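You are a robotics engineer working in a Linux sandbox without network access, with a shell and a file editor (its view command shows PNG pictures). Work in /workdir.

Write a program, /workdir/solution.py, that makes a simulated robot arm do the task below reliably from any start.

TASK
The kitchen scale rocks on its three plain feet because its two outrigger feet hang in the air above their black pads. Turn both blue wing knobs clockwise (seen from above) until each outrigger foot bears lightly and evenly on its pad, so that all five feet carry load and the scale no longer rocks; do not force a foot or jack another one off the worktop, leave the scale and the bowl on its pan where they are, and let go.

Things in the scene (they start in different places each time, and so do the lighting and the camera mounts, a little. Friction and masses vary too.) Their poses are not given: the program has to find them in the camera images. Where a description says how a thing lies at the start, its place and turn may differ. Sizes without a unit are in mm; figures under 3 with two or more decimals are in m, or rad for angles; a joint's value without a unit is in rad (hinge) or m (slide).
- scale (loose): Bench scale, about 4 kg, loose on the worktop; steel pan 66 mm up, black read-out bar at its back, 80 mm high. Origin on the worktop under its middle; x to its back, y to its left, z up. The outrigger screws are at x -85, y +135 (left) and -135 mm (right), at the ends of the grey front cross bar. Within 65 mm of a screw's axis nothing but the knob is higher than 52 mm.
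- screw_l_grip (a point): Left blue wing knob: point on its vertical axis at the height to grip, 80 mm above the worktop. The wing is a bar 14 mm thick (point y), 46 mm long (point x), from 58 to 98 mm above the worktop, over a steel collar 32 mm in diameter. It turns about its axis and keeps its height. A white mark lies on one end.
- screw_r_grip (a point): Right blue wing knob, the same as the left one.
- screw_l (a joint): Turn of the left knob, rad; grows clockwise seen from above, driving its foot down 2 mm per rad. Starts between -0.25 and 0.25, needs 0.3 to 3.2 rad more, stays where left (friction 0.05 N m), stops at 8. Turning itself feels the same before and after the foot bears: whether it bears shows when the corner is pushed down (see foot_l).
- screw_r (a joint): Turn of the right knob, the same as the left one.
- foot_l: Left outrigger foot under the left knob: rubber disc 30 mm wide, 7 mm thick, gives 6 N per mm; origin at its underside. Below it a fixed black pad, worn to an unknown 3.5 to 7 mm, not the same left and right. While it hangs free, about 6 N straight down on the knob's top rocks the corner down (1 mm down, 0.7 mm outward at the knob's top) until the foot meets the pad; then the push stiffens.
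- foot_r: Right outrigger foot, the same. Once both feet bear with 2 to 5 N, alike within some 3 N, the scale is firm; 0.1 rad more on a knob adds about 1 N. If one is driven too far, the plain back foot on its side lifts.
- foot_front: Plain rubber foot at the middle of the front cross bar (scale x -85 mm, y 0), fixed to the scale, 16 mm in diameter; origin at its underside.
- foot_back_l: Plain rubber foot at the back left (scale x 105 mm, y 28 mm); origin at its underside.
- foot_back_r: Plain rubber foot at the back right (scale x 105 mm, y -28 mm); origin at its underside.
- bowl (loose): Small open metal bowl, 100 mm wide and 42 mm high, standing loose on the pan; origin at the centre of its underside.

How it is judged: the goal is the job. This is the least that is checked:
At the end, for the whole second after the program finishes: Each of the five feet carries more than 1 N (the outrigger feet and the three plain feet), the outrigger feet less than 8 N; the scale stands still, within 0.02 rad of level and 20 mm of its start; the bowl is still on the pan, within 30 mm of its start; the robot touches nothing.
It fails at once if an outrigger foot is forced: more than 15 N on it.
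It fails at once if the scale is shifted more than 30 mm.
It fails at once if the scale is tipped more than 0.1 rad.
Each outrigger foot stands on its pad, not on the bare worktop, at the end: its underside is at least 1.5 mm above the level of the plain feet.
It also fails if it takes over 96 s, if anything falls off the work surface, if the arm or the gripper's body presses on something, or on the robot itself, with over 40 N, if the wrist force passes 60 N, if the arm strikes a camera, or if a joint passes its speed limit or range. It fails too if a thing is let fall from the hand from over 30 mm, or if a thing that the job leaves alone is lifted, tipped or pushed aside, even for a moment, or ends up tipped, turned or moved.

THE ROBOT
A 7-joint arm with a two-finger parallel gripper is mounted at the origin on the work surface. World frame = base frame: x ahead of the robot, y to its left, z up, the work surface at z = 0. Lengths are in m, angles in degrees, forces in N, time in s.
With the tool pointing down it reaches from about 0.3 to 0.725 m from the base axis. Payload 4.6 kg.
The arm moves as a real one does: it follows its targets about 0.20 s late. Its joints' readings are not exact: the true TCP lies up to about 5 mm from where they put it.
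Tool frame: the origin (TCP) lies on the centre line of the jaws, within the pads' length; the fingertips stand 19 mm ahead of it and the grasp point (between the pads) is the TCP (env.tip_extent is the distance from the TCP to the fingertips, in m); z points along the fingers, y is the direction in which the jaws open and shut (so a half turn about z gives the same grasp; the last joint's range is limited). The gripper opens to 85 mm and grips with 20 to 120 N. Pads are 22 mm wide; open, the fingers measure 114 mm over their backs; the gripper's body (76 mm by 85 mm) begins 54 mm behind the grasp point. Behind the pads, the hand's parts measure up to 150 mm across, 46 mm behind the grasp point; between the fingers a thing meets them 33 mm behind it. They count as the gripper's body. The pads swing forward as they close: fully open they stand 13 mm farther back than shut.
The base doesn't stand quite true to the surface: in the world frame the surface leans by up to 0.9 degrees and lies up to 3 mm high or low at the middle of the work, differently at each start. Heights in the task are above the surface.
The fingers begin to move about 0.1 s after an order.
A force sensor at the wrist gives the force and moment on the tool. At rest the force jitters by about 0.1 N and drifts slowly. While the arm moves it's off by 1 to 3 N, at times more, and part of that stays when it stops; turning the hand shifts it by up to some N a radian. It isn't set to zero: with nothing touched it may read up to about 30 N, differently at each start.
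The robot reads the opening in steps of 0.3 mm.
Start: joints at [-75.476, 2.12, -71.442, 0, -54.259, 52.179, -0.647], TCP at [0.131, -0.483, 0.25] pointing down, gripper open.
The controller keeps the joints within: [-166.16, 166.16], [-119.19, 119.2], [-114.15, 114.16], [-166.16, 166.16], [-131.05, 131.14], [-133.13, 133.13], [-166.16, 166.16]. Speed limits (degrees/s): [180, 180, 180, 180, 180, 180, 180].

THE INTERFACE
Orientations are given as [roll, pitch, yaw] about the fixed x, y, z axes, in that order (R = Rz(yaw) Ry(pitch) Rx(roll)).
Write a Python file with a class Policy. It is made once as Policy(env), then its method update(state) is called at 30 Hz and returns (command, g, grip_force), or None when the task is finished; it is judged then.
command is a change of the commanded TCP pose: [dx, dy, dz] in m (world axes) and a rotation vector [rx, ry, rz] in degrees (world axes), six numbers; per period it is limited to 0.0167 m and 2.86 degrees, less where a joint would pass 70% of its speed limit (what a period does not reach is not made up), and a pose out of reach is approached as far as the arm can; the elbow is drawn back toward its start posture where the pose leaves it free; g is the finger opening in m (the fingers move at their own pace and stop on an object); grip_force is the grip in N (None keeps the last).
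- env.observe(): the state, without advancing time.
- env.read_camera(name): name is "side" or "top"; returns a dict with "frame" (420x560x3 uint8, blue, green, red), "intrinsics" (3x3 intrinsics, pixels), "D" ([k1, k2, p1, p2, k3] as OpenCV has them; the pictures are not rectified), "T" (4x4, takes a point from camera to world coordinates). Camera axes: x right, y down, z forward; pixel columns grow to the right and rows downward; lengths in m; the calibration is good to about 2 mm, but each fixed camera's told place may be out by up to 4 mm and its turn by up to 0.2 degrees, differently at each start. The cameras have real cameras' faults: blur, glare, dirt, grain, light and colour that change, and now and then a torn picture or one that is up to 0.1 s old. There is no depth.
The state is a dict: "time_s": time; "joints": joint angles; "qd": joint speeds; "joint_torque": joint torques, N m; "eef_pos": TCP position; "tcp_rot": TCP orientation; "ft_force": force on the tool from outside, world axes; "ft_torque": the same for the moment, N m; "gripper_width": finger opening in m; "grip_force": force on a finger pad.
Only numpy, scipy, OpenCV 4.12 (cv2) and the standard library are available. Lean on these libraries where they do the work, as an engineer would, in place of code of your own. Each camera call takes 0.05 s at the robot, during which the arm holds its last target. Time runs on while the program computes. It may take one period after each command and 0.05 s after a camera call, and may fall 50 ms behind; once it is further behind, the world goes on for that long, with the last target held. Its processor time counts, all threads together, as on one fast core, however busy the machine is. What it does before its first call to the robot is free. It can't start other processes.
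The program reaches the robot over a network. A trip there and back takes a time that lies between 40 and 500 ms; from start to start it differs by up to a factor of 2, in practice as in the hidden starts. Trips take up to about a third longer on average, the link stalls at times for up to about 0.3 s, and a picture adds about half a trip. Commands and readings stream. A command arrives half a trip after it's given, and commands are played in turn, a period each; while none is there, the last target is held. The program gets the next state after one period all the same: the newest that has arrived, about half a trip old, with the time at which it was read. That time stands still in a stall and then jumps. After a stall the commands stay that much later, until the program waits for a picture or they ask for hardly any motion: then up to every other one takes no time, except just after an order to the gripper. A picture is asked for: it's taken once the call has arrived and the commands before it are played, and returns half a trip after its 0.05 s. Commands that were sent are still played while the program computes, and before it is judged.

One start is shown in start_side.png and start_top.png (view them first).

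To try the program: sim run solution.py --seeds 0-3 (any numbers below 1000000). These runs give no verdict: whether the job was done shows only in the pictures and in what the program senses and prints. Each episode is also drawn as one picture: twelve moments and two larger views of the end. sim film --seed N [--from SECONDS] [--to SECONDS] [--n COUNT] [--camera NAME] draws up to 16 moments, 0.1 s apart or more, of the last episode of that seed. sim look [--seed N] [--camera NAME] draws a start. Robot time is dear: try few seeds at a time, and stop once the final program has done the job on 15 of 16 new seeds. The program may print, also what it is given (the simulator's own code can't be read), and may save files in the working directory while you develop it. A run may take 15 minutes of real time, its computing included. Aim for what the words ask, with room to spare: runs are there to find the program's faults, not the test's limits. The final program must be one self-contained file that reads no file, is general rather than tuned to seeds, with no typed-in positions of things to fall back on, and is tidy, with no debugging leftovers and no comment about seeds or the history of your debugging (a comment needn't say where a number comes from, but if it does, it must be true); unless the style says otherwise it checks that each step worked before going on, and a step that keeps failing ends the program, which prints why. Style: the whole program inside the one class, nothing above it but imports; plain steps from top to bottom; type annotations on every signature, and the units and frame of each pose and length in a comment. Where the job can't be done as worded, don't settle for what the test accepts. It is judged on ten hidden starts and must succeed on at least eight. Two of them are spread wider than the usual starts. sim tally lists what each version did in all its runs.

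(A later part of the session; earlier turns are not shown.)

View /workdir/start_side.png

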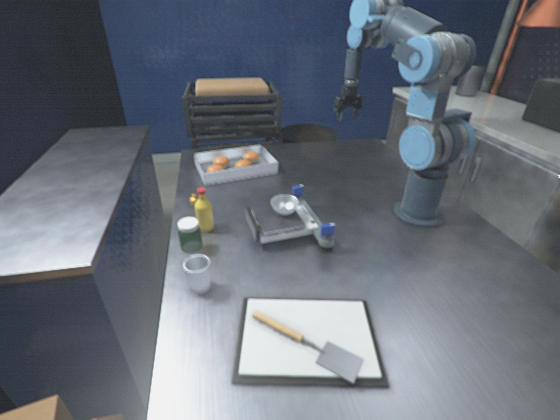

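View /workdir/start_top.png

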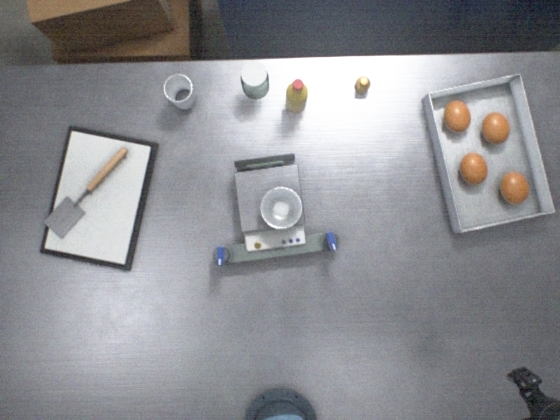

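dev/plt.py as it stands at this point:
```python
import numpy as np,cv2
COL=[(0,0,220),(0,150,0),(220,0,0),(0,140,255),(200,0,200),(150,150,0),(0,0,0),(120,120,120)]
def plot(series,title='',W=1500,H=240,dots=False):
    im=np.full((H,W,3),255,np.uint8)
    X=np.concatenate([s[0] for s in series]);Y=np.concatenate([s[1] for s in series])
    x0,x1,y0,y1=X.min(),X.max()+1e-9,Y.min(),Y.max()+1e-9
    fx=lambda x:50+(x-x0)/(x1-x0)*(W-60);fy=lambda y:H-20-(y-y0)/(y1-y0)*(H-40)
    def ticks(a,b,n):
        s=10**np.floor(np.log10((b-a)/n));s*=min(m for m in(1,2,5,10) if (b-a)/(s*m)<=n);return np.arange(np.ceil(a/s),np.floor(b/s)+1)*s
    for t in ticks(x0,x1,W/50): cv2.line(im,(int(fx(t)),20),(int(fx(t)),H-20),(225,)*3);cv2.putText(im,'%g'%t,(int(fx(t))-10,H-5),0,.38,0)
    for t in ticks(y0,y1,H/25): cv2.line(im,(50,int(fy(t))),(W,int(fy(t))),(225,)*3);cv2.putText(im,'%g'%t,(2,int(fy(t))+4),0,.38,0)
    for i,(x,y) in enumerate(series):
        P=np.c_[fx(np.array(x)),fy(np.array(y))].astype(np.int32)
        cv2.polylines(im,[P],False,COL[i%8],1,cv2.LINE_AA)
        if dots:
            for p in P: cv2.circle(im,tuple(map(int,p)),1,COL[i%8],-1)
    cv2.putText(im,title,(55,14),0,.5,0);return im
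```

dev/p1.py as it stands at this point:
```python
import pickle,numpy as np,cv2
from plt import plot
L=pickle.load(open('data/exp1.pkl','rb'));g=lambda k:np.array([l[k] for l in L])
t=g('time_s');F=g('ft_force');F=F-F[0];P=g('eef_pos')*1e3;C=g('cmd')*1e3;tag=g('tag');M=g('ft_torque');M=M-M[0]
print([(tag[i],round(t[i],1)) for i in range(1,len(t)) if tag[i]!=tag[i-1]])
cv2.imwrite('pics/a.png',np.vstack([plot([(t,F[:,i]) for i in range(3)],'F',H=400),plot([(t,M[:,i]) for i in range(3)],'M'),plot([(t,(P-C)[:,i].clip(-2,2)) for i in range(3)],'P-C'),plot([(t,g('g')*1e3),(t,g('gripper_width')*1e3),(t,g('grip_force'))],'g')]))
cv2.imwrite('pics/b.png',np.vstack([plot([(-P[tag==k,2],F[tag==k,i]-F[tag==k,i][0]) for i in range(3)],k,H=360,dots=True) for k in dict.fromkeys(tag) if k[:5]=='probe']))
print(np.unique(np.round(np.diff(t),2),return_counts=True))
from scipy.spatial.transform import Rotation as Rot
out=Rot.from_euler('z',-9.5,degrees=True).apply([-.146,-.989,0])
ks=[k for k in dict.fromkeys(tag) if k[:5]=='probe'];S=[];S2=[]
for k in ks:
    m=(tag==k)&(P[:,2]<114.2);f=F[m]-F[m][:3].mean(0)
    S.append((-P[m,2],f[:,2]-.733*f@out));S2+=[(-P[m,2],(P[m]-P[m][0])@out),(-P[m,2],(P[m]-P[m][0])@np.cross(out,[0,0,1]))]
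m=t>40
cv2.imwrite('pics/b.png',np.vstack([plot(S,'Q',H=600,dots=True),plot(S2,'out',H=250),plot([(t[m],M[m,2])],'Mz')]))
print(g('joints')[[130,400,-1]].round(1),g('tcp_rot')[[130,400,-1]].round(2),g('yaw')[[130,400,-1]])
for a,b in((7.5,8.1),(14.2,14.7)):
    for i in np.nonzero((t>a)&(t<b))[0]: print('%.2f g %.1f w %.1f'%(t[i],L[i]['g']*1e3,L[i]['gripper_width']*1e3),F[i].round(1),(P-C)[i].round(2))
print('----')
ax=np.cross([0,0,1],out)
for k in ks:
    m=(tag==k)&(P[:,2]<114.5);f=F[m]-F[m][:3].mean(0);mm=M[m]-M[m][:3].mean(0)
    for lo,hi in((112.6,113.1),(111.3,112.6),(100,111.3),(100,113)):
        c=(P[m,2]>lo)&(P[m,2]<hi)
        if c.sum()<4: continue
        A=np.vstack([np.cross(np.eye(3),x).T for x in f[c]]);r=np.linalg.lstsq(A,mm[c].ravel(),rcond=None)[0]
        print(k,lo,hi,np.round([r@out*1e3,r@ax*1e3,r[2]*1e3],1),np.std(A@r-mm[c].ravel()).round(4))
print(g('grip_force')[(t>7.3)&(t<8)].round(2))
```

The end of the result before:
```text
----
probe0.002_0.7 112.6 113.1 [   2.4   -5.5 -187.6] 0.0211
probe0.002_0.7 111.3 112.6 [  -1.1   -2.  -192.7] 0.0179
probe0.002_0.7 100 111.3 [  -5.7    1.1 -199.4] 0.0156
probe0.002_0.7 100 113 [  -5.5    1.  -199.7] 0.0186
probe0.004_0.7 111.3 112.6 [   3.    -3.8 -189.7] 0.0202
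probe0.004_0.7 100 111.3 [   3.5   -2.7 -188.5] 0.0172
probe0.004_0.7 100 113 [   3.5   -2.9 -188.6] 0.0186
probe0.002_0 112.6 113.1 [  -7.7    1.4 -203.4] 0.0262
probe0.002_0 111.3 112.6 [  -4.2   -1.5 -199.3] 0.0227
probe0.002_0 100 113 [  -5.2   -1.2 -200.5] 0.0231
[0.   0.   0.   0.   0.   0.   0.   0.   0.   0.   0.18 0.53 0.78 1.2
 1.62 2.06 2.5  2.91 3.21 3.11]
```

```bash
cd /workdir; cat > solution.py <<'E'
import itertools
from collections.abc import Generator, Iterator
from types import SimpleNamespace
from typing import Any

import cv2
import numpy as np
from scipy.optimize import least_squares
from scipy.spatial.transform import Rotation
from scipy.special import ndtr


class Policy:
    """Sets the two outrigger feet of a kitchen scale lightly on their pads.

    The top camera finds the knobs and the jaws find each knob's axis by touch. A push on
    the knob rocks the corner down, and force against depth gives the gap under the foot.
    The knob is turned by that gap plus a light preload; another push checks the result.

    Lengths are in m, angles in degrees, forces in N and times in s. Poses and forces are
    in the world frame unless a comment names another. The tool always points down. A step
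    that moves the robot is a generator that yields one command per period.
    """

    PERIOD = 1 / 30                     # s
    UP = np.array([0.0, 0.0, 1.0])      # unit vector, world

    KNOB_SPACING = 0.270                # m, along the scale's y
    WING_LENGTH = 0.046                 # m, along the knob's x
    WING_THICKNESS = 0.014              # m, along the knob's y
    WING_BOTTOM = 0.058                 # m above the worktop
    WING_TOP = 0.098                    # m above the worktop
    ROCK_AXIS = 8.4                     # degrees, scale's x to the line front foot - back foot
    ROCK_LEVER = 0.1336                 # m, horizontal, from that line to the screw
    PITCH = 0.002 * np.pi / 180         # m of foot travel per degree of the knob
    FOOT_STIFFNESS = 6000.0             # N/m
    PRELOAD = 0.00064                   # m of foot travel past its first touch on the pad
    PRELOAD_TOLERANCE = 0.00016         # m of foot travel

    TRAVEL_Z = 0.155                    # m, world, TCP: the fingertips clear knobs and bowl
    FEEL_Z = 0.088                      # m, world, TCP: pads beside the wing, above the collar
    GRIP_DEPTH = 0.033                  # m, fingertips below the wing's top
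    OPEN = 0.085                        # m between the pads, widest
    CLEAR = 0.036                       # m between the pads, clear of the wing's faces
    GRIP_FORCE = 20.0                   # N
    WRIST_RANGE = 157.0                 # degrees of tool yaw to either side of the arm's heading
    FORCE_GUARD = 22.0                  # N of change in the wrist force that stops a move
    LAST_TURN_TIME = 80.0               # s, after which no turn is begun

    def __init__(self, env: Any) -> None:
        self.env = env
        self.state = env.observe()
        self.fresh = True                                        # False while the link stalls
        self.position = np.array(self.state["eef_pos"], float)   # m, world, commanded TCP
        self.yaw = float(self.state["tcp_rot"][2])               # degrees, world, commanded
        self.opening = self.OPEN                                 # m between the pads, commanded
        self.program = self.run()

    def update(self, state: dict) -> tuple[np.ndarray, float, float] | None:
        self.fresh = state["time_s"] > self.state["time_s"]
        self.state = state
        command = next(self.program, None)
        return None if command is None else (command, self.opening, self.GRIP_FORCE)

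    # ---- The job ----

    def run(self) -> Iterator[np.ndarray]:
        try:
            right, left = self.find_knobs()

            yield from self.centre_on(right, doubt=0.014)
            yield from self.set_foot(right, left)

            # Camera and arm err nearly alike at both knobs, so the second search is narrower.
            left.axis = left.seen + right.axis - right.seen
            left.touch_z, left.z_doubt = right.touch_z, 0.008
            yield from self.centre_on(left, doubt=0.007)
            yield from self.set_foot(left, right)

            print("Done: both outrigger feet bear.")
        except RuntimeError as reason:
            print(f"Stopped: {reason}.")
        yield from self.let_go()

    # ---- Step 1: find the knobs in the top picture ----

    def find_knobs(self) -> list[SimpleNamespace]:
        """Return the right and the left knob. The scale's front faces the robot."""
        for _ in range(3):
            shots = [self.env.read_camera("top") for _ in range(3)]
            camera = shots[0]
            image = np.median([shot["frame"] for shot in shots], axis=0).astype(np.float32)
            for spots in self.blue_pairs(camera, image)[:3]:
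                scale_yaw = self.heading(spots[1] - spots[0]) - 90       # degrees, world
                axes, yaws, matches = zip(*(self.fit_wing(camera, image, spot, scale_yaw)
                                            for spot in spots))
                bar = axes[1] - axes[0]                                  # m, world
                if min(matches) > 0.55 and abs(np.linalg.norm(bar) - self.KNOB_SPACING) < 0.007:
                    leftward = self.heading(bar)                         # degrees, world
                    return [
                        self.new_knob("right", axes[0], yaws[0], leftward + 180 - self.ROCK_AXIS),
                        self.new_knob("left", axes[1], yaws[1], leftward + self.ROCK_AXIS)]
        raise RuntimeError("the top camera does not show two blue knobs 270 mm apart")

    def blue_pairs(self, camera: dict, image: np.ndarray) -> list[list[np.ndarray]]:
        """Blue spots a knob spacing apart, as [right, left] (m, world), bluest pair first."""
        smooth = cv2.GaussianBlur(image, (0, 0), 1.5)
        blue = (smooth[..., 0] - smooth[..., 1:].max(axis=2)) / (smooth[..., 0] + 20)
        blue = np.maximum(blue, np.median(blue))
        score = cv2.morphologyEx(blue, cv2.MORPH_TOPHAT, np.ones((25, 25), np.uint8))
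        score = cv2.GaussianBlur(score, (0, 0), 3)
        peaks = (score == cv2.dilate(score, np.ones((21, 21), np.uint8))) & (score > 0.03)
        spots = [(score[row, column], self.locate(camera, column, row))
                 for row, column in np.argwhere(peaks)]
        spots = [spot for spot in spots if 0.25 < np.linalg.norm(spot[1]) < 0.78]   # m, in reach
        pairs = [(min(a[0], b[0]), sorted([a[1], b[1]], key=self.heading))
                 for a, b in itertools.combinations(spots, 2)
                 if abs(np.linalg.norm(a[1] - b[1]) - self.KNOB_SPACING) < 0.015]
        return [pair for _, pair in sorted(pairs, key=lambda entry: -entry[0])]

    def fit_wing(self, camera: dict, image: np.ndarray, spot: np.ndarray,
                 scale_yaw: float) -> tuple[np.ndarray, float, float]:
        """Fit a drawn knob to the picture near spot (m, world).

        Returns its axis (m, world), its yaw (degrees, world) and the share of the picture's
        variance that the drawing explains.
        """
        half = 14                                                        # pixels
        middle = np.round(self.project(camera, spot[None] + self.WING_TOP * self.UP)[0])
        steps = np.arange(-half, half + 1.0)
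        pixels = np.stack(np.meshgrid(steps, steps), axis=-1).reshape(-1, 2)
        patch = cv2.getRectSubPix(image, (len(steps), len(steps)), tuple(middle)).reshape(-1, 3)
        patch = patch / (np.median(patch, axis=0) + 1.0)
        seen = np.c_[patch[:, 0] - patch[:, 1:].mean(axis=1), 0.35 * patch.mean(axis=1)]

        # Corners (m, knob frame) of the wing, its top, its white mark and the boss below it.
        ends = (-self.WING_LENGTH / 2, self.WING_LENGTH / 2)
        faces = (-self.WING_THICKNESS / 2, self.WING_THICKNESS / 2)
        parts = [list(itertools.product(ends, faces, (self.WING_BOTTOM, self.WING_TOP))),
                 list(itertools.product(ends, faces, (self.WING_TOP,))),
                 list(itertools.product((-0.021, -0.006), (-0.003, 0.003), (self.WING_TOP,))),
                 [0.025 * self.direction(angle) + 0.045 * self.UP for angle in range(0, 360, 30)]]

        def draw(corners: np.ndarray) -> np.ndarray:
            """Blurred mask of the convex part with these corners (m, world)."""
            points = self.project(camera, corners) - middle
            hull = points[cv2.convexHull(points.astype(np.float32), returnPoints=False)[:, 0]]
            edges = np.roll(hull, -1, axis=0) - hull
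            inward = np.c_[-edges[:, 1], edges[:, 0]] / np.linalg.norm(edges, axis=1)[:, None]
            return ndtr((pixels @ inward.T - (inward * hull).sum(axis=1)) / 1.1).prod(axis=1)

        def misfit(pose: np.ndarray) -> np.ndarray:
            """Picture less drawing for the knob at pose [x, y, yaw] (m and degrees, world)."""
            turn = Rotation.from_euler("z", pose[2], degrees=True)
            wing, top, mark, boss = (draw(turn.apply(part) + [*pose[:2], 0]) for part in parts)
            behind = np.c_[np.ones(len(pixels)), pixels, boss] * (1 - wing)[:, None]
            layers = np.c_[wing, top, mark, behind]
            return (seen - layers @ np.linalg.lstsq(layers, seen, rcond=None)[0]).ravel()

        guesses = [np.r_[spot[:2], scale_yaw + turn] for turn in range(-20, 21, 10)]
        guess = guesses[np.argmin([np.sum(misfit(pose) ** 2) for pose in guesses])]
        fit = least_squares(misfit, guess, x_scale=[0.002, 0.002, 6.0], max_nfev=20)
        match = 1 - 2 * fit.cost / np.sum((seen - seen.mean(axis=0)) ** 2)
        return np.r_[fit.x[:2], 0.0], fit.x[2], match

    def new_knob(self, name: str, axis: np.ndarray, yaw: float, outward: float) -> SimpleNamespace:
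        """What is known of a knob; outward (degrees, world) is the way its corner rocks."""
        slant = self.WING_TOP / self.ROCK_LEVER
        return SimpleNamespace(
            name=name,
            seen=axis,                      # m, world, z = 0: its axis as the camera has it
            axis=axis,                      # m, world, z = 0: its axis as the arm has it
            yaw=yaw,                        # degrees, world: along the wing
            path=slant * self.direction(outward) - self.UP,   # world: top's travel per m down
            touch_z=self.WING_TOP + self.env.tip_extent,      # m, world: TCP, tips on its top
            z_doubt=0.011,                  # m by which touch_z may be out
            gap=np.inf,                     # m from foot to pad, scale level; preload if below 0
            rock_force=5.0,                 # N on its top that lift a back foot
            rock_doubt=1.5)                 # N by which rock_force may be out

    # ---- Step 2: find a knob's axis by touch ----

    def centre_on(self, knob: SimpleNamespace, doubt: float) -> Iterator[np.ndarray]:
        """Feel for the wing's end and then its face; the axis may be out by doubt (m)."""
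        # Of the two grasps, the one that leaves the wrist more room to turn clockwise.
        grasp_yaw = self.wing_yaw_near(knob, self.heading(knob.axis) + self.WRIST_RANGE - 90)
        self.opening = self.OPEN
        if self.position[2] < self.TRAVEL_Z:
            yield from self.glide(np.r_[self.position[:2], self.TRAVEL_Z], self.yaw)
        yield from self.move(knob.axis + self.TRAVEL_Z * self.UP, grasp_yaw - 90, speed=0.3)
        for yaw, size in ((grasp_yaw - 90, self.WING_LENGTH), (grasp_yaw, self.WING_THICKNESS)):
            yield from self.move(knob.axis + self.FEEL_Z * self.UP, yaw)
            knob.axis = yield from self.feel_middle(knob, size, doubt)

    def feel_middle(self, knob: SimpleNamespace, size: float,
                    doubt: float) -> Generator[np.ndarray, None, np.ndarray]:
        """Close the jaws until a pad meets the wing, which measures size (m) between them.

        Returns the wing's middle along the jaws' travel (m, world, z = 0).
        """
        jaw_axis = self.direction(self.yaw + 90)
        self.opening = size + 2 * doubt
        zero = yield from self.rest_force()
        middle = np.r_[self.state["eef_pos"][:2], 0.0]                   # m, world
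        push = 0.0                                                       # N along jaw_axis
        while abs(push) < 1.2 and self.state["grip_force"] < 2.0:
            if self.state["gripper_width"] < size - 0.003:
                raise RuntimeError(f"the jaws do not find the {knob.name} knob")
            # The order stays near the reading, so a stalled link cannot shove the scale.
            if self.opening > self.state["gripper_width"] - 0.0018:
                self.opening -= 0.007 * self.PERIOD
            yield from self.wait(self.PERIOD)
            push = (self.state["ft_force"] - zero) @ jaw_axis
        slack = max(self.state["gripper_width"] - size, 0.0)             # m
        give = push / 10000.0                                            # m, of arm and scale
        self.opening = min(size + slack + 0.022, self.OPEN)
        yield from self.wait(0.1)
        return middle + (np.sign(push) * slack / 2 + give) * jaw_axis

    # ---- Step 3: measure the gap and turn the knob until the foot bears ----

    def set_foot(self, knob: SimpleNamespace, other: SimpleNamespace) -> Iterator[np.ndarray]:
        yield from self.measure_gap(knob, other)
        turns = 0
        while abs(knob.gap + self.PRELOAD) > self.PRELOAD_TOLERANCE:
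            if turns == 3:
                raise RuntimeError(f"the {knob.name} foot is not set after {turns} turns")
            if self.state["time_s"] > self.LAST_TURN_TIME:
                raise RuntimeError(f"no time is left to set the {knob.name} foot")
            yield from self.turn_knob(knob, (knob.gap + self.PRELOAD) / self.PITCH)
            yield from self.measure_gap(knob, other)
            turns += 1

    def measure_gap(self, knob: SimpleNamespace, other: SimpleNamespace) -> Iterator[np.ndarray]:
        for _ in range(3):
            heights, forces = yield from self.push_corner(knob)
            if self.fit_gap(knob, other, heights, forces):
                what = "gap" if knob.gap > 0 else "preload"
                print(f"{knob.name} foot: {what} {abs(knob.gap) * 1000:.2f} mm")
                return
        raise RuntimeError(f"pushes on the {knob.name} knob do not feel like a rocking scale")

    def push_corner(self, knob: SimpleNamespace) -> Generator[np.ndarray, None, np.ndarray]:
        """Rock the corner down and back with the shut fingertips on the knob's top.

        Returns the TCP heights (m, world) and the forces along the top's path (N, as a force
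        straight down). Taken along the path, the force is free of the fingertips' friction.
        """
        slope = knob.path + self.UP
        aim = knob.axis - 0.002 * slope + knob.touch_z * self.UP         # m, world, TCP
        start = aim - knob.z_doubt * knob.path                           # m, world, TCP
        yield from self.move(start, self.yaw)
        self.opening = 0.0
        yield from self.wait_for_jaws()
        zero = yield from self.rest_force()
        sag = self.state["eef_pos"][2] - self.position[2]                # m, reading less command

        # A foot that should already bear is pushed on until the other one has lifted.
        enough = knob.rock_force + (9.0 if knob.gap < 0 else 6.0)        # N
        samples = []
        force = 0.0
        while force < enough:
            height = self.state["eef_pos"][2]                            # m, world
            first_touch = max((z for z, f in samples if f > 2.5), default=aim[2] - knob.z_doubt)
            if height < first_touch - 0.009:
                raise RuntimeError(f"the push on the {knob.name} knob does not stiffen")
            # Travel that is ordered but not yet felt must never be enough to force the foot.
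            pending = height - sag - self.position[2] - force / 25000.0  # m, less the arm's give
            allowed = min(enough + 1.0 - force, 6.0 if knob.gap < 0 else 9.0) / self.FOOT_STIFFNESS
            speed = 0.002 if knob.gap < 0 else 0.004                     # m/s
            down = np.clip(allowed - pending, 0.0005 * self.PERIOD, speed * self.PERIOD)
            yield self.step(self.fresh * down * knob.path)
            force = -(self.state["ft_force"] - zero) @ knob.path
            samples.append((self.state["eef_pos"][2], force))

        first_touch = max(z for z, f in samples if f > 2.5)              # m, world
        while self.state["eef_pos"][2] < first_touch + 0.0007 or force > 2.0:
            yield self.step(-0.004 * self.PERIOD * knob.path)
            force = -(self.state["ft_force"] - zero) @ knob.path
            samples.append((self.state["eef_pos"][2], force))
        knob.touch_z = max(z for z, f in samples if f > 2.0)
        knob.z_doubt = 0.002
        return np.unique([s for s in samples if s[0] < knob.touch_z + 0.0012], axis=0).T

    def fit_gap(self, knob: SimpleNamespace, other: SimpleNamespace,
                heights: np.ndarray, forces: np.ndarray) -> bool:
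        """Fit the rocking scale to a push (TCP heights in m, world) and keep a good fit's gap."""

        def misfit(values: np.ndarray) -> np.ndarray:
            level_z, gap, rock_force, rock_stiffness, lever, zero = values
            sink = lever * (level_z - heights)                           # m, down at the screw
            plain_feet = np.clip(rock_stiffness * sink, -rock_force, rock_force)
            squeeze = np.maximum(sink - gap, 0) - np.maximum(-sink - other.gap, 0)       # m
            model = zero + lever * np.maximum(plain_feet + self.FOOT_STIFFNESS * squeeze, 0)
            return np.r_[(model - forces) / 0.5, (values[2:] - expected) / doubts]

        expected = np.array([knob.rock_force, 10000.0, 1.03, 0.0])       # N, N/m, ratio, N
        doubts = np.array([knob.rock_doubt, 2000.0, 0.05, 0.3])
        depth = knob.touch_z - heights.min()                             # m
        fits = [least_squares(misfit, np.r_[knob.touch_z, depth - squeeze, expected],
                              x_scale=np.r_[0.0002, 0.0002, doubts], max_nfev=25)
                for squeeze in (0.001, 0.0015)]
        fit = fits[np.argmin([fit.cost for fit in fits])]
        if np.sqrt(np.mean(fit.fun ** 2)) > 1.5:
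            return False
        knob.gap = fit.x[1]
        if knob.gap > 0:
            knob.rock_force, knob.rock_doubt = fit.x[2], 0.1
            if np.isinf(other.gap):
                other.rock_force, other.rock_doubt = fit.x[2], 0.5
        return True

    def turn_knob(self, knob: SimpleNamespace, angle: float) -> Iterator[np.ndarray]:
        """Turn the knob clockwise by angle (degrees), gripping anew if the wrist runs out."""
        knob.gap -= angle * self.PITCH
        lowest = self.heading(knob.axis) - self.WRIST_RANGE              # degrees, world
        highest = lowest + 2 * self.WRIST_RANGE                          # degrees, world
        above = knob.axis + (knob.touch_z + 0.004) * self.UP             # m, world, TCP
        grasp = knob.axis + (knob.touch_z - self.GRIP_DEPTH) * self.UP   # m, world, TCP
        self.opening = self.CLEAR
        yield from self.glide(above, self.yaw)
        yield from self.wait_for_jaws()
        yield from self.move(grasp, self.yaw)
        while True:
            end_yaw = np.clip(self.yaw - angle, lowest, highest)         # degrees, world
            angle -= self.yaw - end_yaw
            yield from self.grip_wing()
            self.check_grip(knob)
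            yield from self.move(grasp, end_yaw)
            self.check_grip(knob)
            knob.yaw = end_yaw
            finished = abs(angle) < 1.0
            self.opening = self.CLEAR if finished else self.OPEN
            yield from self.wait_for_jaws()
            if finished:
                return
            yield from self.move(grasp, self.yaw + 180 * np.sign(angle))

    def grip_wing(self) -> Iterator[np.ndarray]:
        for slack in np.linspace(0.004, -0.003, 18):                     # m between the pads
            self.opening = self.WING_THICKNESS + slack
            yield from self.wait(self.PERIOD)
        yield from self.wait_for_jaws()

    def check_grip(self, knob: SimpleNamespace) -> None:
        if (abs(self.state["gripper_width"] - self.WING_THICKNESS) > 0.002
                or self.state["grip_force"] < self.GRIP_FORCE / 2):
            raise RuntimeError(f"the jaws do not hold the {knob.name} wing")

    # ---- Step 4: let go ----

    def let_go(self) -> Iterator[np.ndarray]:
        """Open the jaws and rise straight up, clear of the scale."""
        self.opening = max(self.opening, self.CLEAR)
        yield from self.wait(0.2)
        while self.position[2] < self.TRAVEL_Z:
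            yield self.step(0.06 * self.PERIOD * self.UP)
        yield from self.wait(0.3)

    # ---- Motion ----

    def step(self, shift: np.ndarray, turn: float = 0.0) -> np.ndarray:
        """The command that shifts the TCP (m, world) and turns it (degrees about world z)."""
        self.position = self.position + shift
        self.yaw += turn
        return np.r_[shift, 0.0, 0.0, turn]

    def wait(self, seconds: float) -> Iterator[np.ndarray]:
        for _ in range(round(seconds / self.PERIOD)):
            yield np.zeros(6)

    def glide(self, position: np.ndarray, yaw: float, speed: float = 0.1) -> Iterator[np.ndarray]:
        """Order a straight move to position (m, world) and yaw (degrees, world); speed in m/s."""
        shift, turn = position - self.position, yaw - self.yaw
        ramp = 7                                                         # periods
        count = ramp + int(max(np.linalg.norm(shift) / speed, abs(turn) / 78) / self.PERIOD)
        rising = np.minimum(np.arange(1, count + 1), ramp)
        shares = np.minimum(rising, rising[::-1])
        zero = np.array(self.state["ft_force"])
        for share in shares / shares.sum():
            if np.linalg.norm(self.state["ft_force"] - zero) > self.FORCE_GUARD:
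                raise RuntimeError("the hand meets an unexpected force")
            yield self.step(share * shift, share * turn)

    def move(self, position: np.ndarray, yaw: float, speed: float = 0.1) -> Iterator[np.ndarray]:
        """Glide to position (m, world) and yaw (degrees, world) and wait until the arm is there."""
        for _ in range(3):
            yield from self.glide(position, yaw, speed)
            for hold in self.wait(1.5):
                yaw_error = (self.state["tcp_rot"][2] - yaw + 180) % 360 - 180
                if np.linalg.norm(self.state["eef_pos"] - position) < 0.001 and abs(yaw_error) < 0.4:
                    return
                yield hold
            # The controller drops what a period does not reach, so go on from the reading.
            self.position, self.yaw = np.array(self.state["eef_pos"]), yaw + yaw_error
        raise RuntimeError(f"the arm does not reach {np.round(position, 3)}")

    def wait_for_jaws(self) -> Iterator[np.ndarray]:
        """Wait until the jaws have the ordered opening or have shut on something."""
        for hold in self.wait(2.5):
            excess = self.state["gripper_width"] - self.opening          # m
            if abs(excess) < 0.001 or (excess > 0 and self.state["grip_force"] > 0.7 * self.GRIP_FORCE):
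                return
            yield hold
        raise RuntimeError("the jaws do not follow their order")

    def rest_force(self) -> Generator[np.ndarray, None, np.ndarray]:
        """Hold still and return what the force sensor reads (N, world)."""
        readings = []
        for hold in self.wait(0.3):
            yield hold
            readings.append(self.state["ft_force"])
        return np.median(readings[3:], axis=0)

    # ---- Geometry ----

    def wing_yaw_near(self, knob: SimpleNamespace, yaw: float) -> float:
        """The wing's direction, give or take half turns, nearest to yaw (degrees, world)."""
        return knob.yaw + 180 * round((yaw - knob.yaw) / 180)

    def locate(self, camera: dict, column: int, row: int) -> np.ndarray:
        """Where a pixel's ray meets the height of the wings' tops (m, world, z set to 0)."""
        pose = np.asarray(camera["T"])                                   # m, camera to world
        flat = cv2.undistortPoints(np.array([[[column, row]]], float),
                                   np.asarray(camera["intrinsics"]), np.asarray(camera["D"], float))
        ray = pose[:3, :3] @ np.r_[flat.ravel(), 1.0]
        return np.r_[pose[:2, 3] + ray[:2] * (self.WING_TOP - pose[2, 3]) / ray[2], 0.0]

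    @staticmethod
    def project(camera: dict, points: np.ndarray) -> np.ndarray:
        """Pixels [column, row] of points (m, world)."""
        pose = np.asarray(camera["T"])                                   # m, camera to world
        return cv2.projectPoints((points - pose[:3, 3]) @ pose[:3, :3], np.zeros(3), np.zeros(3),
                                 np.asarray(camera["intrinsics"]),
                                 np.asarray(camera["D"], float))[0][:, 0]

    @staticmethod
    def heading(vector: np.ndarray) -> float:
        """Angle (degrees about z) from the world's x to a world vector."""
        return float(np.degrees(np.arctan2(vector[1], vector[0])))

    @staticmethod
    def direction(heading: float) -> np.ndarray:
        """Horizontal unit vector (world) at heading (degrees from the world's x)."""
        return np.array([np.cos(np.radians(heading)), np.sin(np.radians(heading)), 0.0])
E
cat > dev/wrap.py <<'E'

import pickle, time
_B=Policy; _ls=least_squares; _fits=[]
def least_squares(*a,**k):
    r=_ls(*a,**k); _fits.append(r); return r
class Policy(_B):
    def __init__(s,env):
        s.log=[]; s.pushes=[]; s.id=str(time.time_ns())[-13:-4]; super().__init__(env)
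    def update(s,st):
        s.log.append(dict(st,cmd=s.position.copy(),yaw=s.yaw,g=s.opening))
        r=super().update(st)
        if r is None: pickle.dump((s.log,s.pushes),open('/workdir/data/run_%s.pkl'%s.id,'wb')); print('log',s.id,'j7 max',max(abs(l['joints'][6]) for l in s.log).round())
        return r
    def find_knobs(s):
        s.K=super().find_knobs(); return s.K
    def centre_on(s,k,doubt):
        yield from super().centre_on(k,doubt); print('  t %.1f'%s.state['time_s'],k.seen[:2].round(3),'yaw %.0f'%k.yaw,'off',((k.axis-k.seen)*1e3)[:2].round(1))
    def fit_gap(s,k,o,h,f):
        _fits.clear(); og=o.gap; r=super().fit_gap(k,o,h,f); b=min(_fits,key=lambda x:x.cost)
        print('  t %.1f z %.2f gap %.2f Q0 %.2f k0 %.1f lever %.3f zero %.2f'%(s.state['time_s'],*(b.x*[1e3,1e3,1,1e-3,1,1])),'rms %.2f Qmax %.1f'%(.5*np.sqrt(np.mean(b.fun**2)),f.max()))
        s.pushes.append((k.name,h,f,f+.5*b.fun[:len(f)],b.x,og,s.yaw,k.path)); return r
    def let_go(s):
        if EXTRA and s.state['time_s']<84:
            r,l=s.K
            yield from s.glide(np.r_[s.position[:2],s.TRAVEL_Z],s.yaw)
            yield from s.move(r.axis+s.TRAVEL_Z*s.UP,r.yaw,.3)
            yield from s.measure_gap(r,l)
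        yield from super().let_go()
E
cat > dev/p2.py <<'E'
import pickle,numpy as np,cv2,glob,sys,os
from plt import plot
A=[];B=[]
for f in sorted(glob.glob('data/run_*'),key=os.path.getmtime)[-int(sys.argv[1]):]:
    L,U=pickle.load(open(f,'rb'));g=lambda k:np.array([l[k] for l in L])
    t=g('time_s');F=g('ft_force');F=F-F[0]
    A.append(plot([(t,F[:,i]) for i in range(3)]+[(t,g('grip_force')/4)],f,H=300))
    row=[plot([(-u[1]*1e3,u[2]),(-u[1]*1e3,u[3])],f[9:-4]+u[0]+' %.2f'%(u[4][1]*1e3),W=320,H=300) for u in U[:6]]
    B.append(np.hstack(row+[np.full((300,320,3),255,np.uint8)]*(6-len(row))))
cv2.imwrite('pics/a.png',np.vstack(A));cv2.imwrite('pics/b.png',np.vstack(B))
E
(cat solution.py; echo EXTRA=True; cat dev/wrap.py) > dev/logged.py; sim run dev/logged.py --seeds 2-4; python3 dev/p2.py 3
```

View /workdir/pics/a.png

View /workdir/pics/b.png

```text
seed 2: ran (79.87 s, 0.1 s of it while the program computed)
  peaks (forces smoothed over 0.04 s; joint_speed as a share of its limit): {'wrist_N': 12.91, 'joint_speed': 0.43}
  printed:
      t 13.7 [ 0.459 -0.144] yaw -13 off [-7.4 -2.6]
      t 22.2 z 113.13 gap 1.88 Q0 4.23 k0 10.9 lever 1.034 zero -0.01 rms 0.20 Qmax 12.5
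    right foot: gap 1.88 mm
      t 31.2 z 113.10 gap -0.51 Q0 4.23 k0 11.5 lever 1.058 zero 0.17 rms 0.36 Qmax 14.6
    right foot: preload 0.51 mm
      t 41.8 [0.503 0.123] yaw -9 off [-6.6 -3.9]
      t 48.2 z 116.07 gap 3.61 Q0 4.32 k0 3.9 lever 1.018 zero 0.03 rms 0.26 Qmax 11.5
    left foot: gap 3.61 mm
      t 57.6 z 116.06 gap -0.15 Q0 4.33 k0 4.6 lever 1.052 zero 0.18 rms 0.28 Qmax 14.6
    left foot: preload 0.15 mm
      t 70.1 z 116.01 gap -0.61 Q0 4.34 k0 5.3 lever 1.063 zero 0.11 rms 0.28 Qmax 15.0
    left foot: preload 0.61 mm
    Done: both outrigger feet bear.
      t 77.3 z 113.26 gap -0.24 Q0 4.26 k0 3.0 lever 1.071 zero -0.03 rms 0.36 Qmax 15.5
    right foot: preload 0.24 mm
    log 603827595 j7 max 156.0
seed 3: ran (91.23 s, 0.16 s of it while the program computed)
  peaks (forces smoothed over 0.04 s; joint_speed as a share of its limit): {'wrist_N': 13.51, 'joint_speed': 0.43}
  printed:
      t 14.2 [ 0.535 -0.236] yaw -1 off [-3.3 -1.2]
      t 23.4 z 111.84 gap 3.19 Q0 4.39 k0 10.4 lever 0.987 zero 0.23 rms 0.26 Qmax 12.3
    right foot: gap 3.19 mm
      t 32.7 z 111.88 gap -0.07 Q0 4.39 k0 10.5 lever 1.057 zero -0.05 rms 0.15 Qmax 14.1
    right foot: preload 0.07 mm
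      t 40.5 z 111.83 gap -0.62 Q0 4.39 k0 11.1 lever 1.062 zero -0.03 rms 0.15 Qmax 14.2
    right foot: preload 0.62 mm
      t 50.5 [0.49  0.029] yaw 3 off [-2.2  0.4]
      t 56.6 z 112.22 gap 2.04 Q0 4.36 k0 12.6 lever 1.025 zero 0.63 rms 0.43 Qmax 11.5
    left foot: gap 2.04 mm
      t 65.4 z 112.64 gap 0.24 Q0 4.38 k0 3.0 lever 1.082 zero -0.04 rms 0.26 Qmax 14.5
    left foot: gap 0.24 mm
      t 73.8 z 112.30 gap -1.35 Q0 4.34 k0 11.6 lever 0.893 zero 0.03 rms 0.34 Qmax 15.1
    left foot: preload 1.35 mm
      t 81.8 z 112.48 gap -0.33 Q0 4.40 k0 3.4 lever 1.010 zero 0.12 rms 0.32 Qmax 14.7
    left foot: preload 0.33 mm
    Stopped: the left foot is not set after 3 turns.
      t 88.6 z 111.85 gap -0.66 Q0 4.39 k0 7.6 lever 1.031 zero 0.08 rms 0.18 Qmax 15.5
    right foot: preload 0.66 mm
    log 603827591 j7 max 103.0
seed 4: ran (93.86 s, 0.15 s of it while the program computed)
  peaks (forces smoothed over 0.04 s; joint_speed as a share of its limit): {'wrist_N': 12.97, 'joint_speed': 0.43}
  printed:
      t 15.2 [ 0.474 -0.098] yaw -27 off [ 0.1 -1.7]
      t 22.0 z 118.95 gap 2.40 Q0 4.45 k0 10.7 lever 1.025 zero 0.30 rms 0.21 Qmax 12.4
    right foot: gap 2.40 mm
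      t 31.5 z 118.98 gap -0.17 Q0 4.45 k0 9.5 lever 1.045 zero -0.22 rms 0.17 Qmax 14.0
    right foot: preload 0.17 mm
      t 40.0 z 118.96 gap -0.58 Q0 4.45 k0 10.0 lever 1.062 zero -0.09 rms 0.17 Qmax 14.4
    right foot: preload 0.58 mm
      t 51.8 [0.619 0.129] yaw -47 off [ 1.8 -2. ]
      t 58.2 z 116.72 gap 0.66 Q0 3.35 k0 11.3 lever 1.059 zero 0.06 rms 0.36 Qmax 12.1
    left foot: gap 0.66 mm
      t 66.3 z 117.00 gap -0.18 Q0 3.38 k0 2.6 lever 1.082 zero -0.16 rms 0.33 Qmax 14.4
    left foot: preload 0.18 mm
      t 74.5 z 116.75 gap -1.23 Q0 3.28 k0 11.3 lever 0.916 zero 0.23 rms 0.46 Qmax 15.0
    left foot: preload 1.23 mm
      t 82.8 z 117.00 gap -0.03 Q0 3.38 k0 2.5 lever 1.090 zero 0.15 rms 0.33 Qmax 14.5
    left foot: preload 0.03 mm
    Stopped: the left foot is not set after 3 turns.
      t 91.3 z 118.95 gap -0.60 Q0 4.47 k0 10.4 lever 1.061 zero -0.10 rms 0.20 Qmax 14.4
    right foot: preload 0.60 mm
    log 603827617 j7 max 122.0
seed 2 drawn, picture: /workdir/pics/film_14_2.png
seed 3 drawn, picture: /workdir/pics/film_14_3.png
seed 4 drawn, picture: /workdir/pics/film_14_4.png
3 run
```

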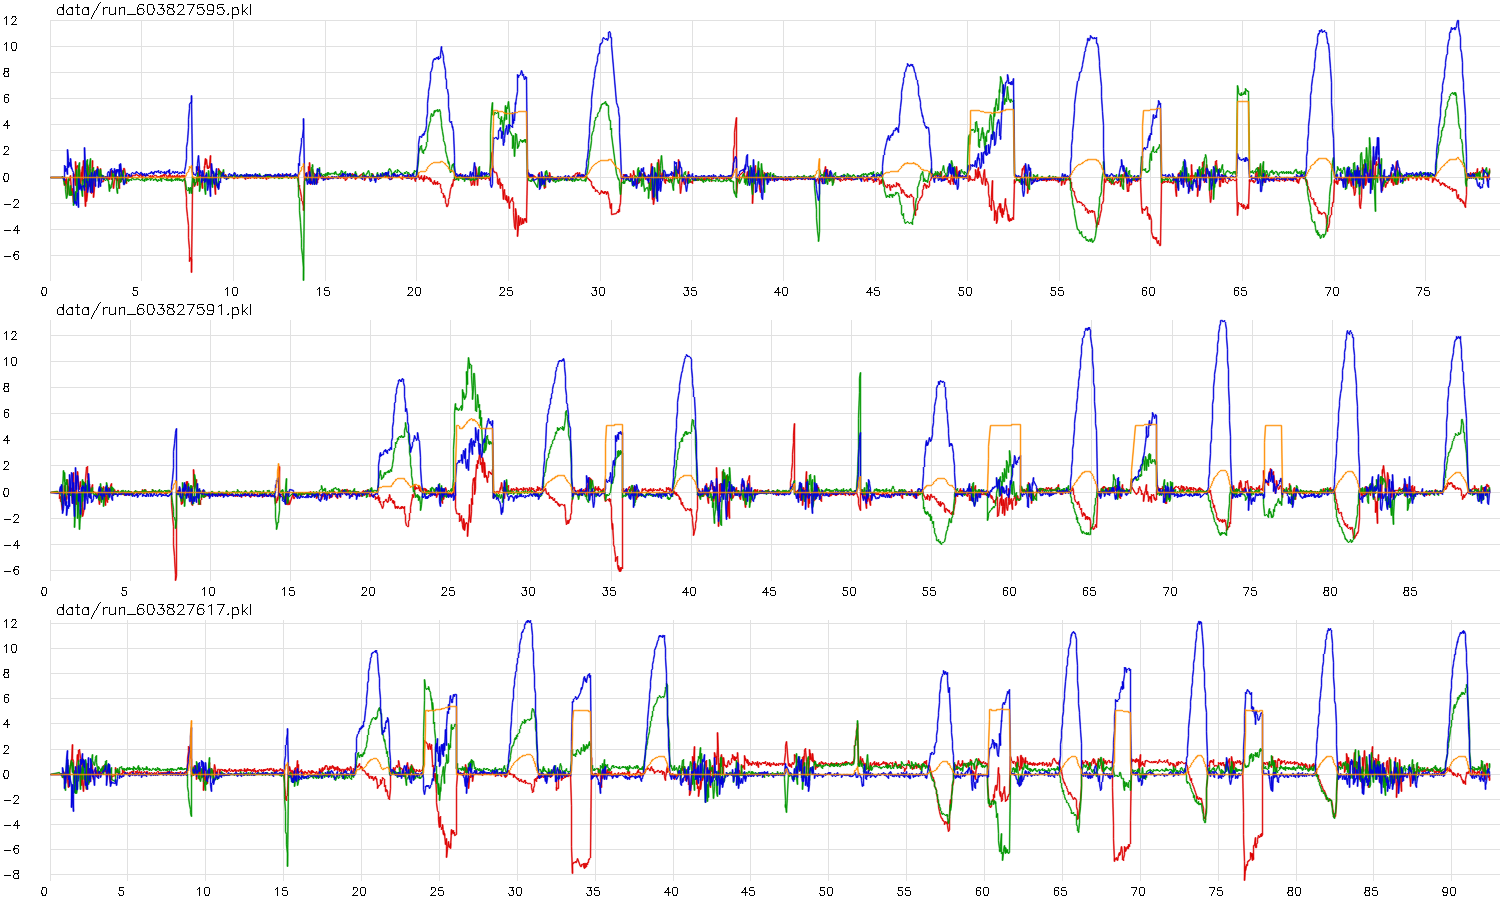

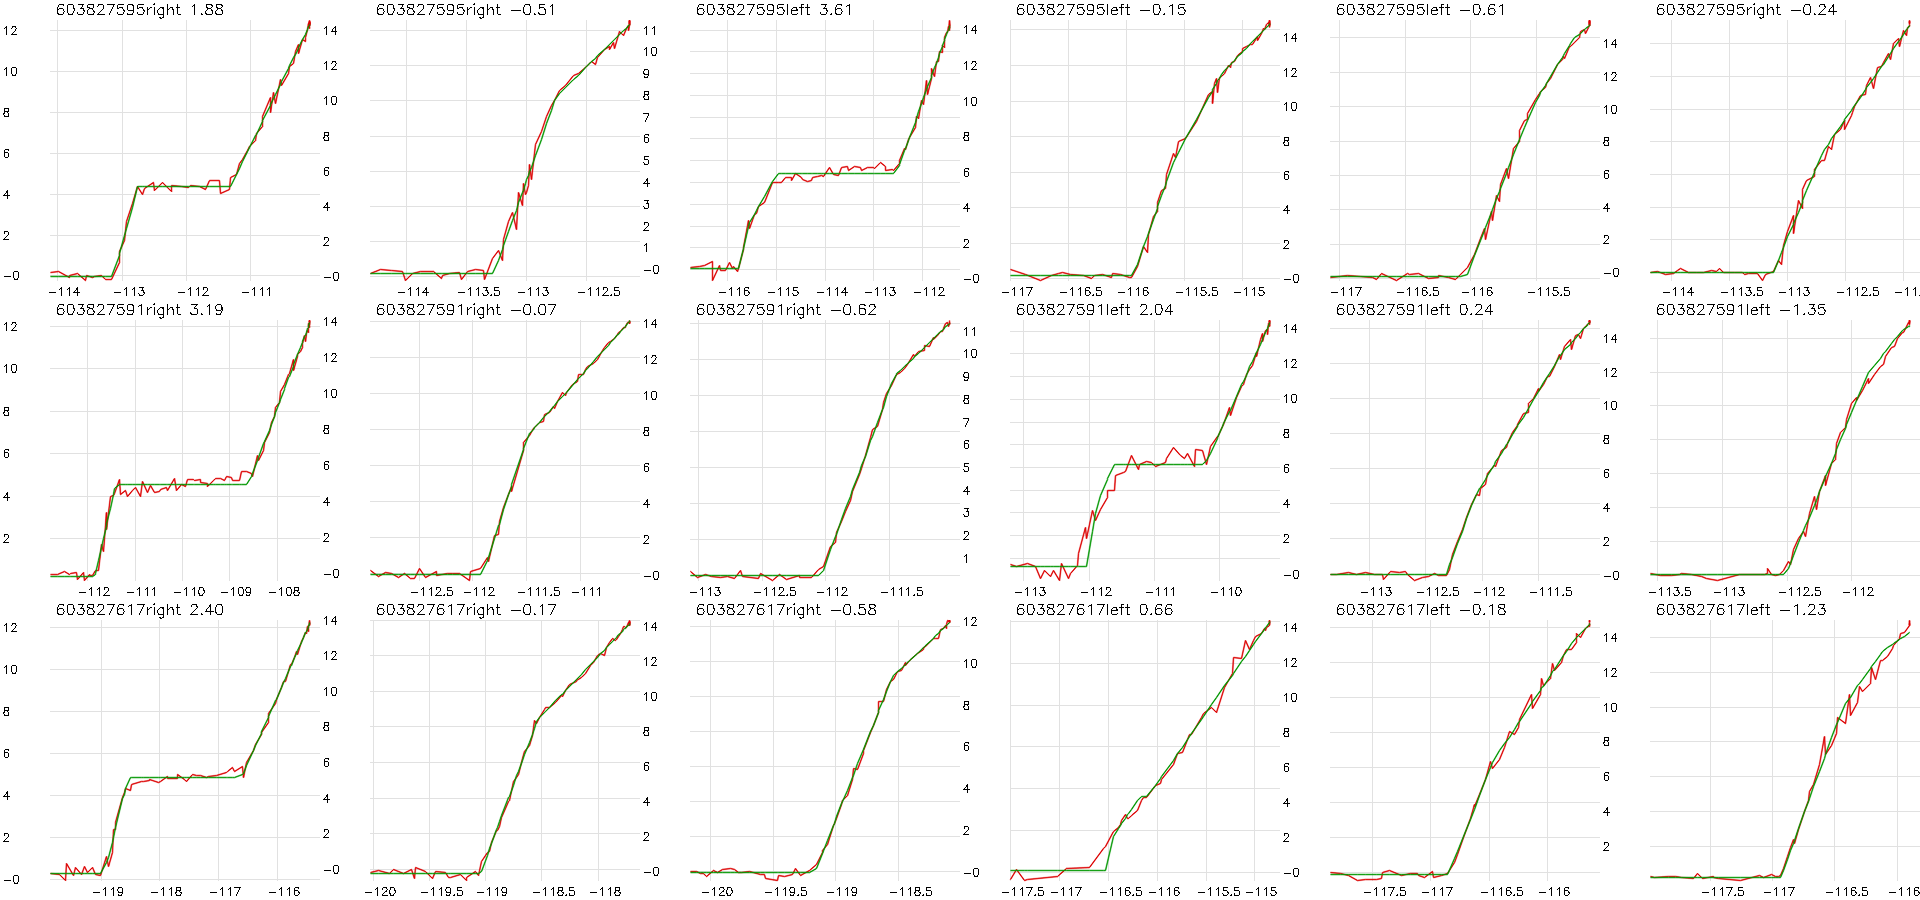

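```bash
cd /workdir; cat > dev/gfit.py <<'E'
import pickle,numpy as np,cv2,glob,sys,os
from plt import plot
from scipy.optimize import least_squares
np.set_printoptions(precision=3,suppress=True,linewidth=160)
S=np.linspace(-2,10,1201)
def model(z,zn,gap,og,Q0,k0,c,rho,e,k=6):
    arm=1+e*np.tanh(S/.03); arm2=2-arm
    Q=rho*np.maximum(np.clip(k0*S,-Q0,Q0)+k*arm*np.maximum(S*arm-gap,0)-k*arm2*np.maximum(-S*arm2-og,0),0)
    return np.interp(zn-z,S/rho+c*Q,Q)
B=[]
for f in sorted(glob.glob('data/run_*'),key=os.path.getmtime)[-int(sys.argv[1]):]:
    L,U=pickle.load(open(f,'rb'));n=len(U)
    last={};tot={'right':0,'left':0};T=[]
    for u in U:
        if u[0] in last:
            y,g=last[u[0]];d=y-u[6];want=(g+.64)/2*57.3;d+=180*round((want-d)/180);tot[u[0]]+=np.radians(d)*2
        last[u[0]]=(u[6],u[4][1]*1e3);T.append((tot['right'],tot['left']))
    def curves(p):
        o=[]
        for i,u in enumerate(U):
            j=int(u[0]=='left');q=p[8+3*i:11+3*i]
            o.append(q[2]+model(u[1]*1e3,q[0],p[j]-T[i][j],p[1-j]-T[i][1-j],p[2+j],p[4],p[5],q[1],p[6],p[7]))
        return o
    def res(p): return np.r_[np.concatenate([(m-u[2])/.4 for m,u in zip(curves(p),U)]),(p[9::3]-1.04)/.03,p[10::3]/.3,(p[7]-6)/.1,(p[2]-p[3])/.3]
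    g0=[[u[4][1]*1e3*1.15 for u in U if u[0]==k][0] for k in('right','left')]
    r=least_squares(res,np.r_[g0,4.2,4.2,18,.035,.11,6,np.ravel([(u[4][0]*1e3,1.04,0) for u in U])]);p=r.x
    print(f,'gaps',p[:2],'Q0',p[2:4],'k0,c,e,k',p[4:8],'rms',.4*r.fun.std());print(' zn',p[8::3],'rho',p[9::3]);print(' ',[(p[:2]-t).round(2).tolist() for t in T])
    print('  wing-out angle',[round((u[6]-np.degrees(np.arctan2(u[7][1],u[7][0])))%180) for u in U])
    row=[plot([(-u[1]*1e3,u[2]),(-u[1]*1e3,m)],u[0],W=320,H=300) for u,m in list(zip(U,curves(p)))[:6]]
    B.append(np.hstack(row+[np.full((300,320,3),255,np.uint8)]*(6-len(row))))
cv2.imwrite('pics/b.png',np.vstack(B))
E
python3 dev/gfit.py 3
```

View /workdir/pics/b.png

```text
data/run_603827595.pkl gaps [1.811 3.617] Q0 [4.115 4.076] k0,c,e,k [16.649  0.015  0.021  5.988] rms 0.2598612705825448
 zn [113.098 113.112 115.896 115.932 115.931 113.168] rho [1.052 1.056 1.066 1.014 1.031 1.057]
  [[1.81, 3.62], [-0.71, 3.62], [-0.71, 3.62], [-0.71, -0.63], [-0.71, -1.12], [-0.71, -1.12]]
  wing-out angle [95, 23, 82, 140, 126, 23]
data/run_603827591.pkl gaps [3.505 2.392] Q0 [4.043 4.605] k0,c,e,k [18.07   0.021  0.05   5.917] rms 0.23179650162287976
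 zn [111.79  111.835 111.864 112.411 112.409 112.433 112.4   111.876] rho [1.055 1.07  1.053 1.067 1.047 1.05  1.046 1.036]
  [[3.5, 2.39], [-0.33, 2.39], [-0.9, 2.39], [-0.9, 2.39], [-0.9, -0.29], [-0.9, -1.17], [-0.9, -0.46], [-0.9, -0.46]]
  wing-out angle [88, 158, 141, 75, 178, 152, 173, 141]
data/run_603827617.pkl gaps [2.634 0.975] Q0 [4.164 4.299] k0,c,e,k [16.276  0.019  0.073  5.926] rms 0.21792513245155765
 zn [118.906 118.942 118.971 116.917 116.925 116.942 116.905 118.991] rho [1.073 1.035 1.024 1.061 1.055 1.042 1.061 1.016]
  [[2.63, 0.98], [-0.4, 0.98], [-0.87, 0.98], [-0.87, 0.98], [-0.87, -0.32], [-0.87, -0.78], [-0.87, -0.19], [-0.87, -0.19]]
  wing-out angle [104, 17, 3, 67, 30, 16, 33, 3]
```

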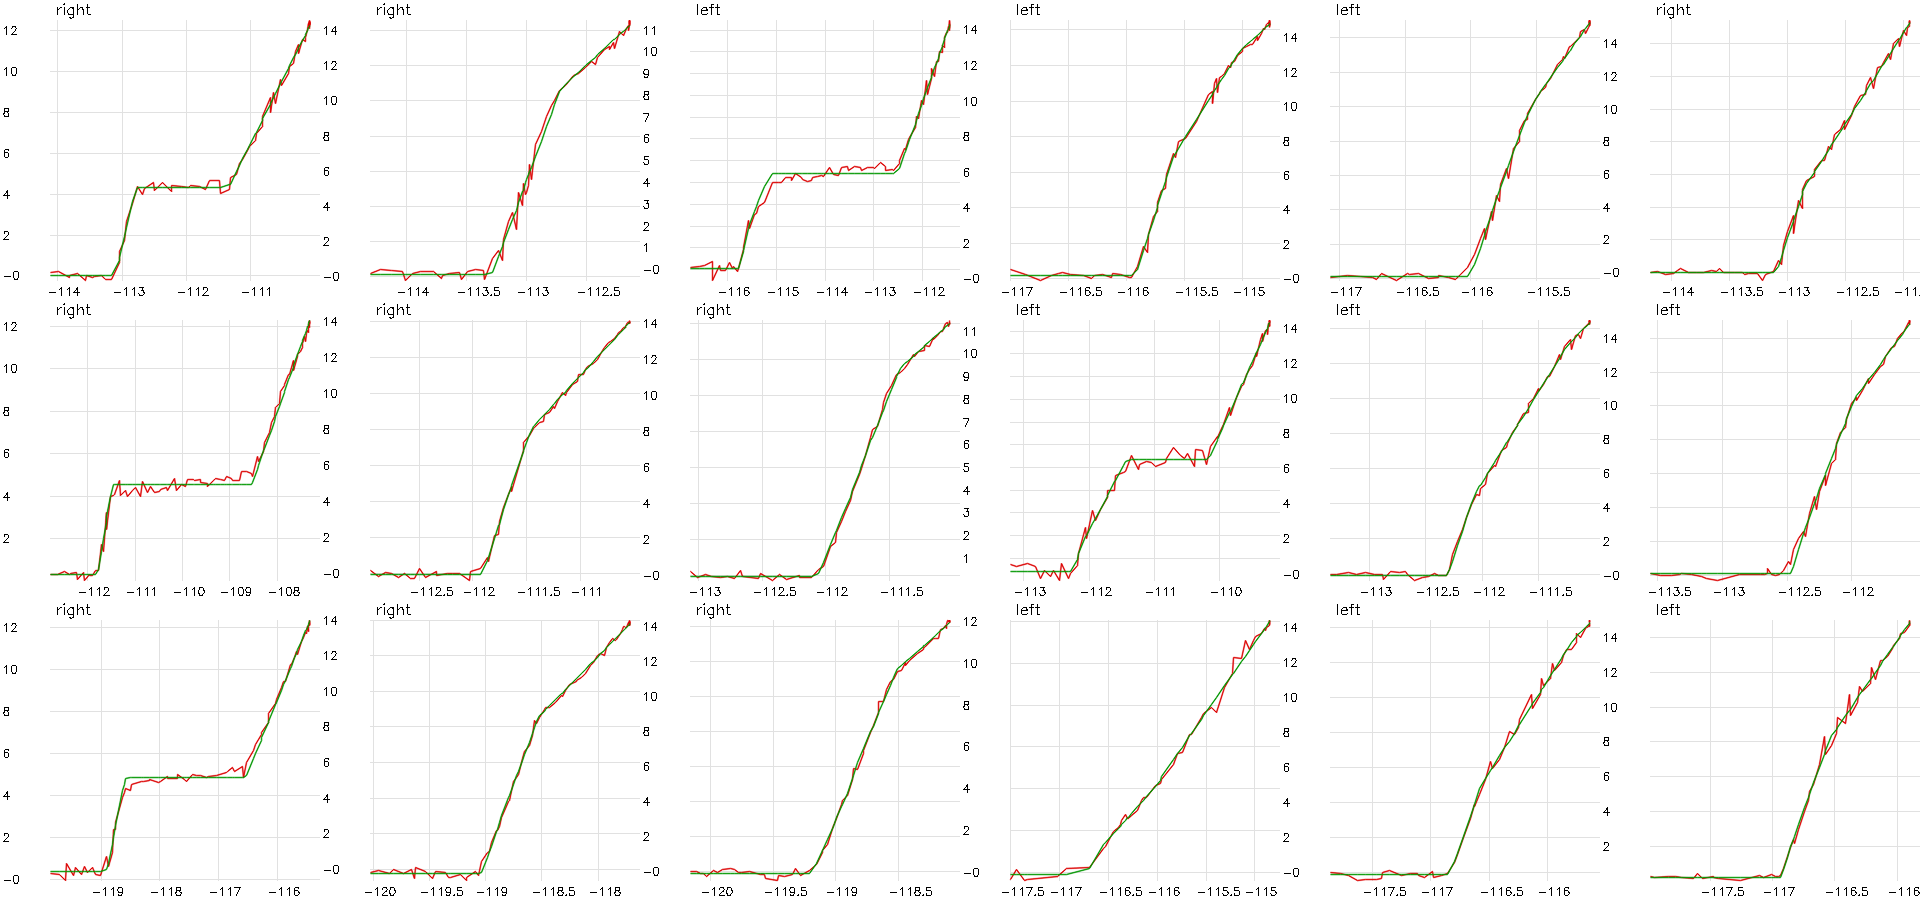

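```bash
cd /workdir; cat > dev/gfit2.py <<'E'
exec(open('dev/gfit.py').read().split('B=[]')[0])
for f in sorted(glob.glob('data/run_*'),key=os.path.getmtime)[-int(sys.argv[1]):]:
    L,U=pickle.load(open(f,'rb'));n=len(U);print(f)
    last={};tot={'right':0,'left':0};T=[]
    for u in U:
        if u[0] in last:
            y,g=last[u[0]];d=y-u[6];want=(g+.64)/2*57.3;d+=180*round((want-d)/180);tot[u[0]]+=np.radians(d)*2
        last[u[0]]=(u[6],u[4][1]*1e3);T.append((tot['right'],tot['left']))
    for e,ks in((0,.01),(0,1),(.055,.01),(.11,.01),(.11,1)):
        def curves(p):
            o=[]
            for i,u in enumerate(U):
                j=int(u[0]=='left');q=p[9+3*i:12+3*i]
                o.append(q[2]+model(u[1]*1e3,q[0],p[j]-T[i][j] if T[i][j] else p[7+j],p[1-j]-T[i][1-j],p[2+j],p[4],p[5],q[1],e,p[6]))
            return o
        def res(p): return np.r_[np.concatenate([(m-u[2])/.4 for m,u in zip(curves(p),U)]),(p[10::3]-1.04)/.03,p[11::3]/.3,(p[6]-6)/ks,(p[2]-p[3])/.3]
        g0=[[u[4][1]*1e3*1.1 for u in U if u[0]==k][0] for k in('right','left')]
        r=least_squares(res,np.r_[g0,4.2,4.2,18,.025,6,g0,np.ravel([(u[4][0]*1e3,1.04,0) for u in U])]);p=r.x
        print(e,'cost %.0f'%r.cost,'end',(p[:2]-T[-1]).round(2),'first err',(p[7:9]-p[:2]).round(2),'Q0',p[2:4].round(2),'k0,c,k',p[4:7],'rho',p[10::3].round(2))
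E
PYTHONPATH=dev python3 dev/gfit2.py 3
```

```text
Traceback (most recent call last):
  File "/workdir/dev/gfit2.py", line 1, in <module>
    exec(open('dev/gfit.py').read().split('B=[]')[0])
    ~~~~^^^^^^^^^^^^^^^^^^^^^^^^^^^^^^^^^^^^^^^^^^^^^
  File "<string>", line 1, in <module>
ModuleNotFoundError: No module named 'cv2'
```

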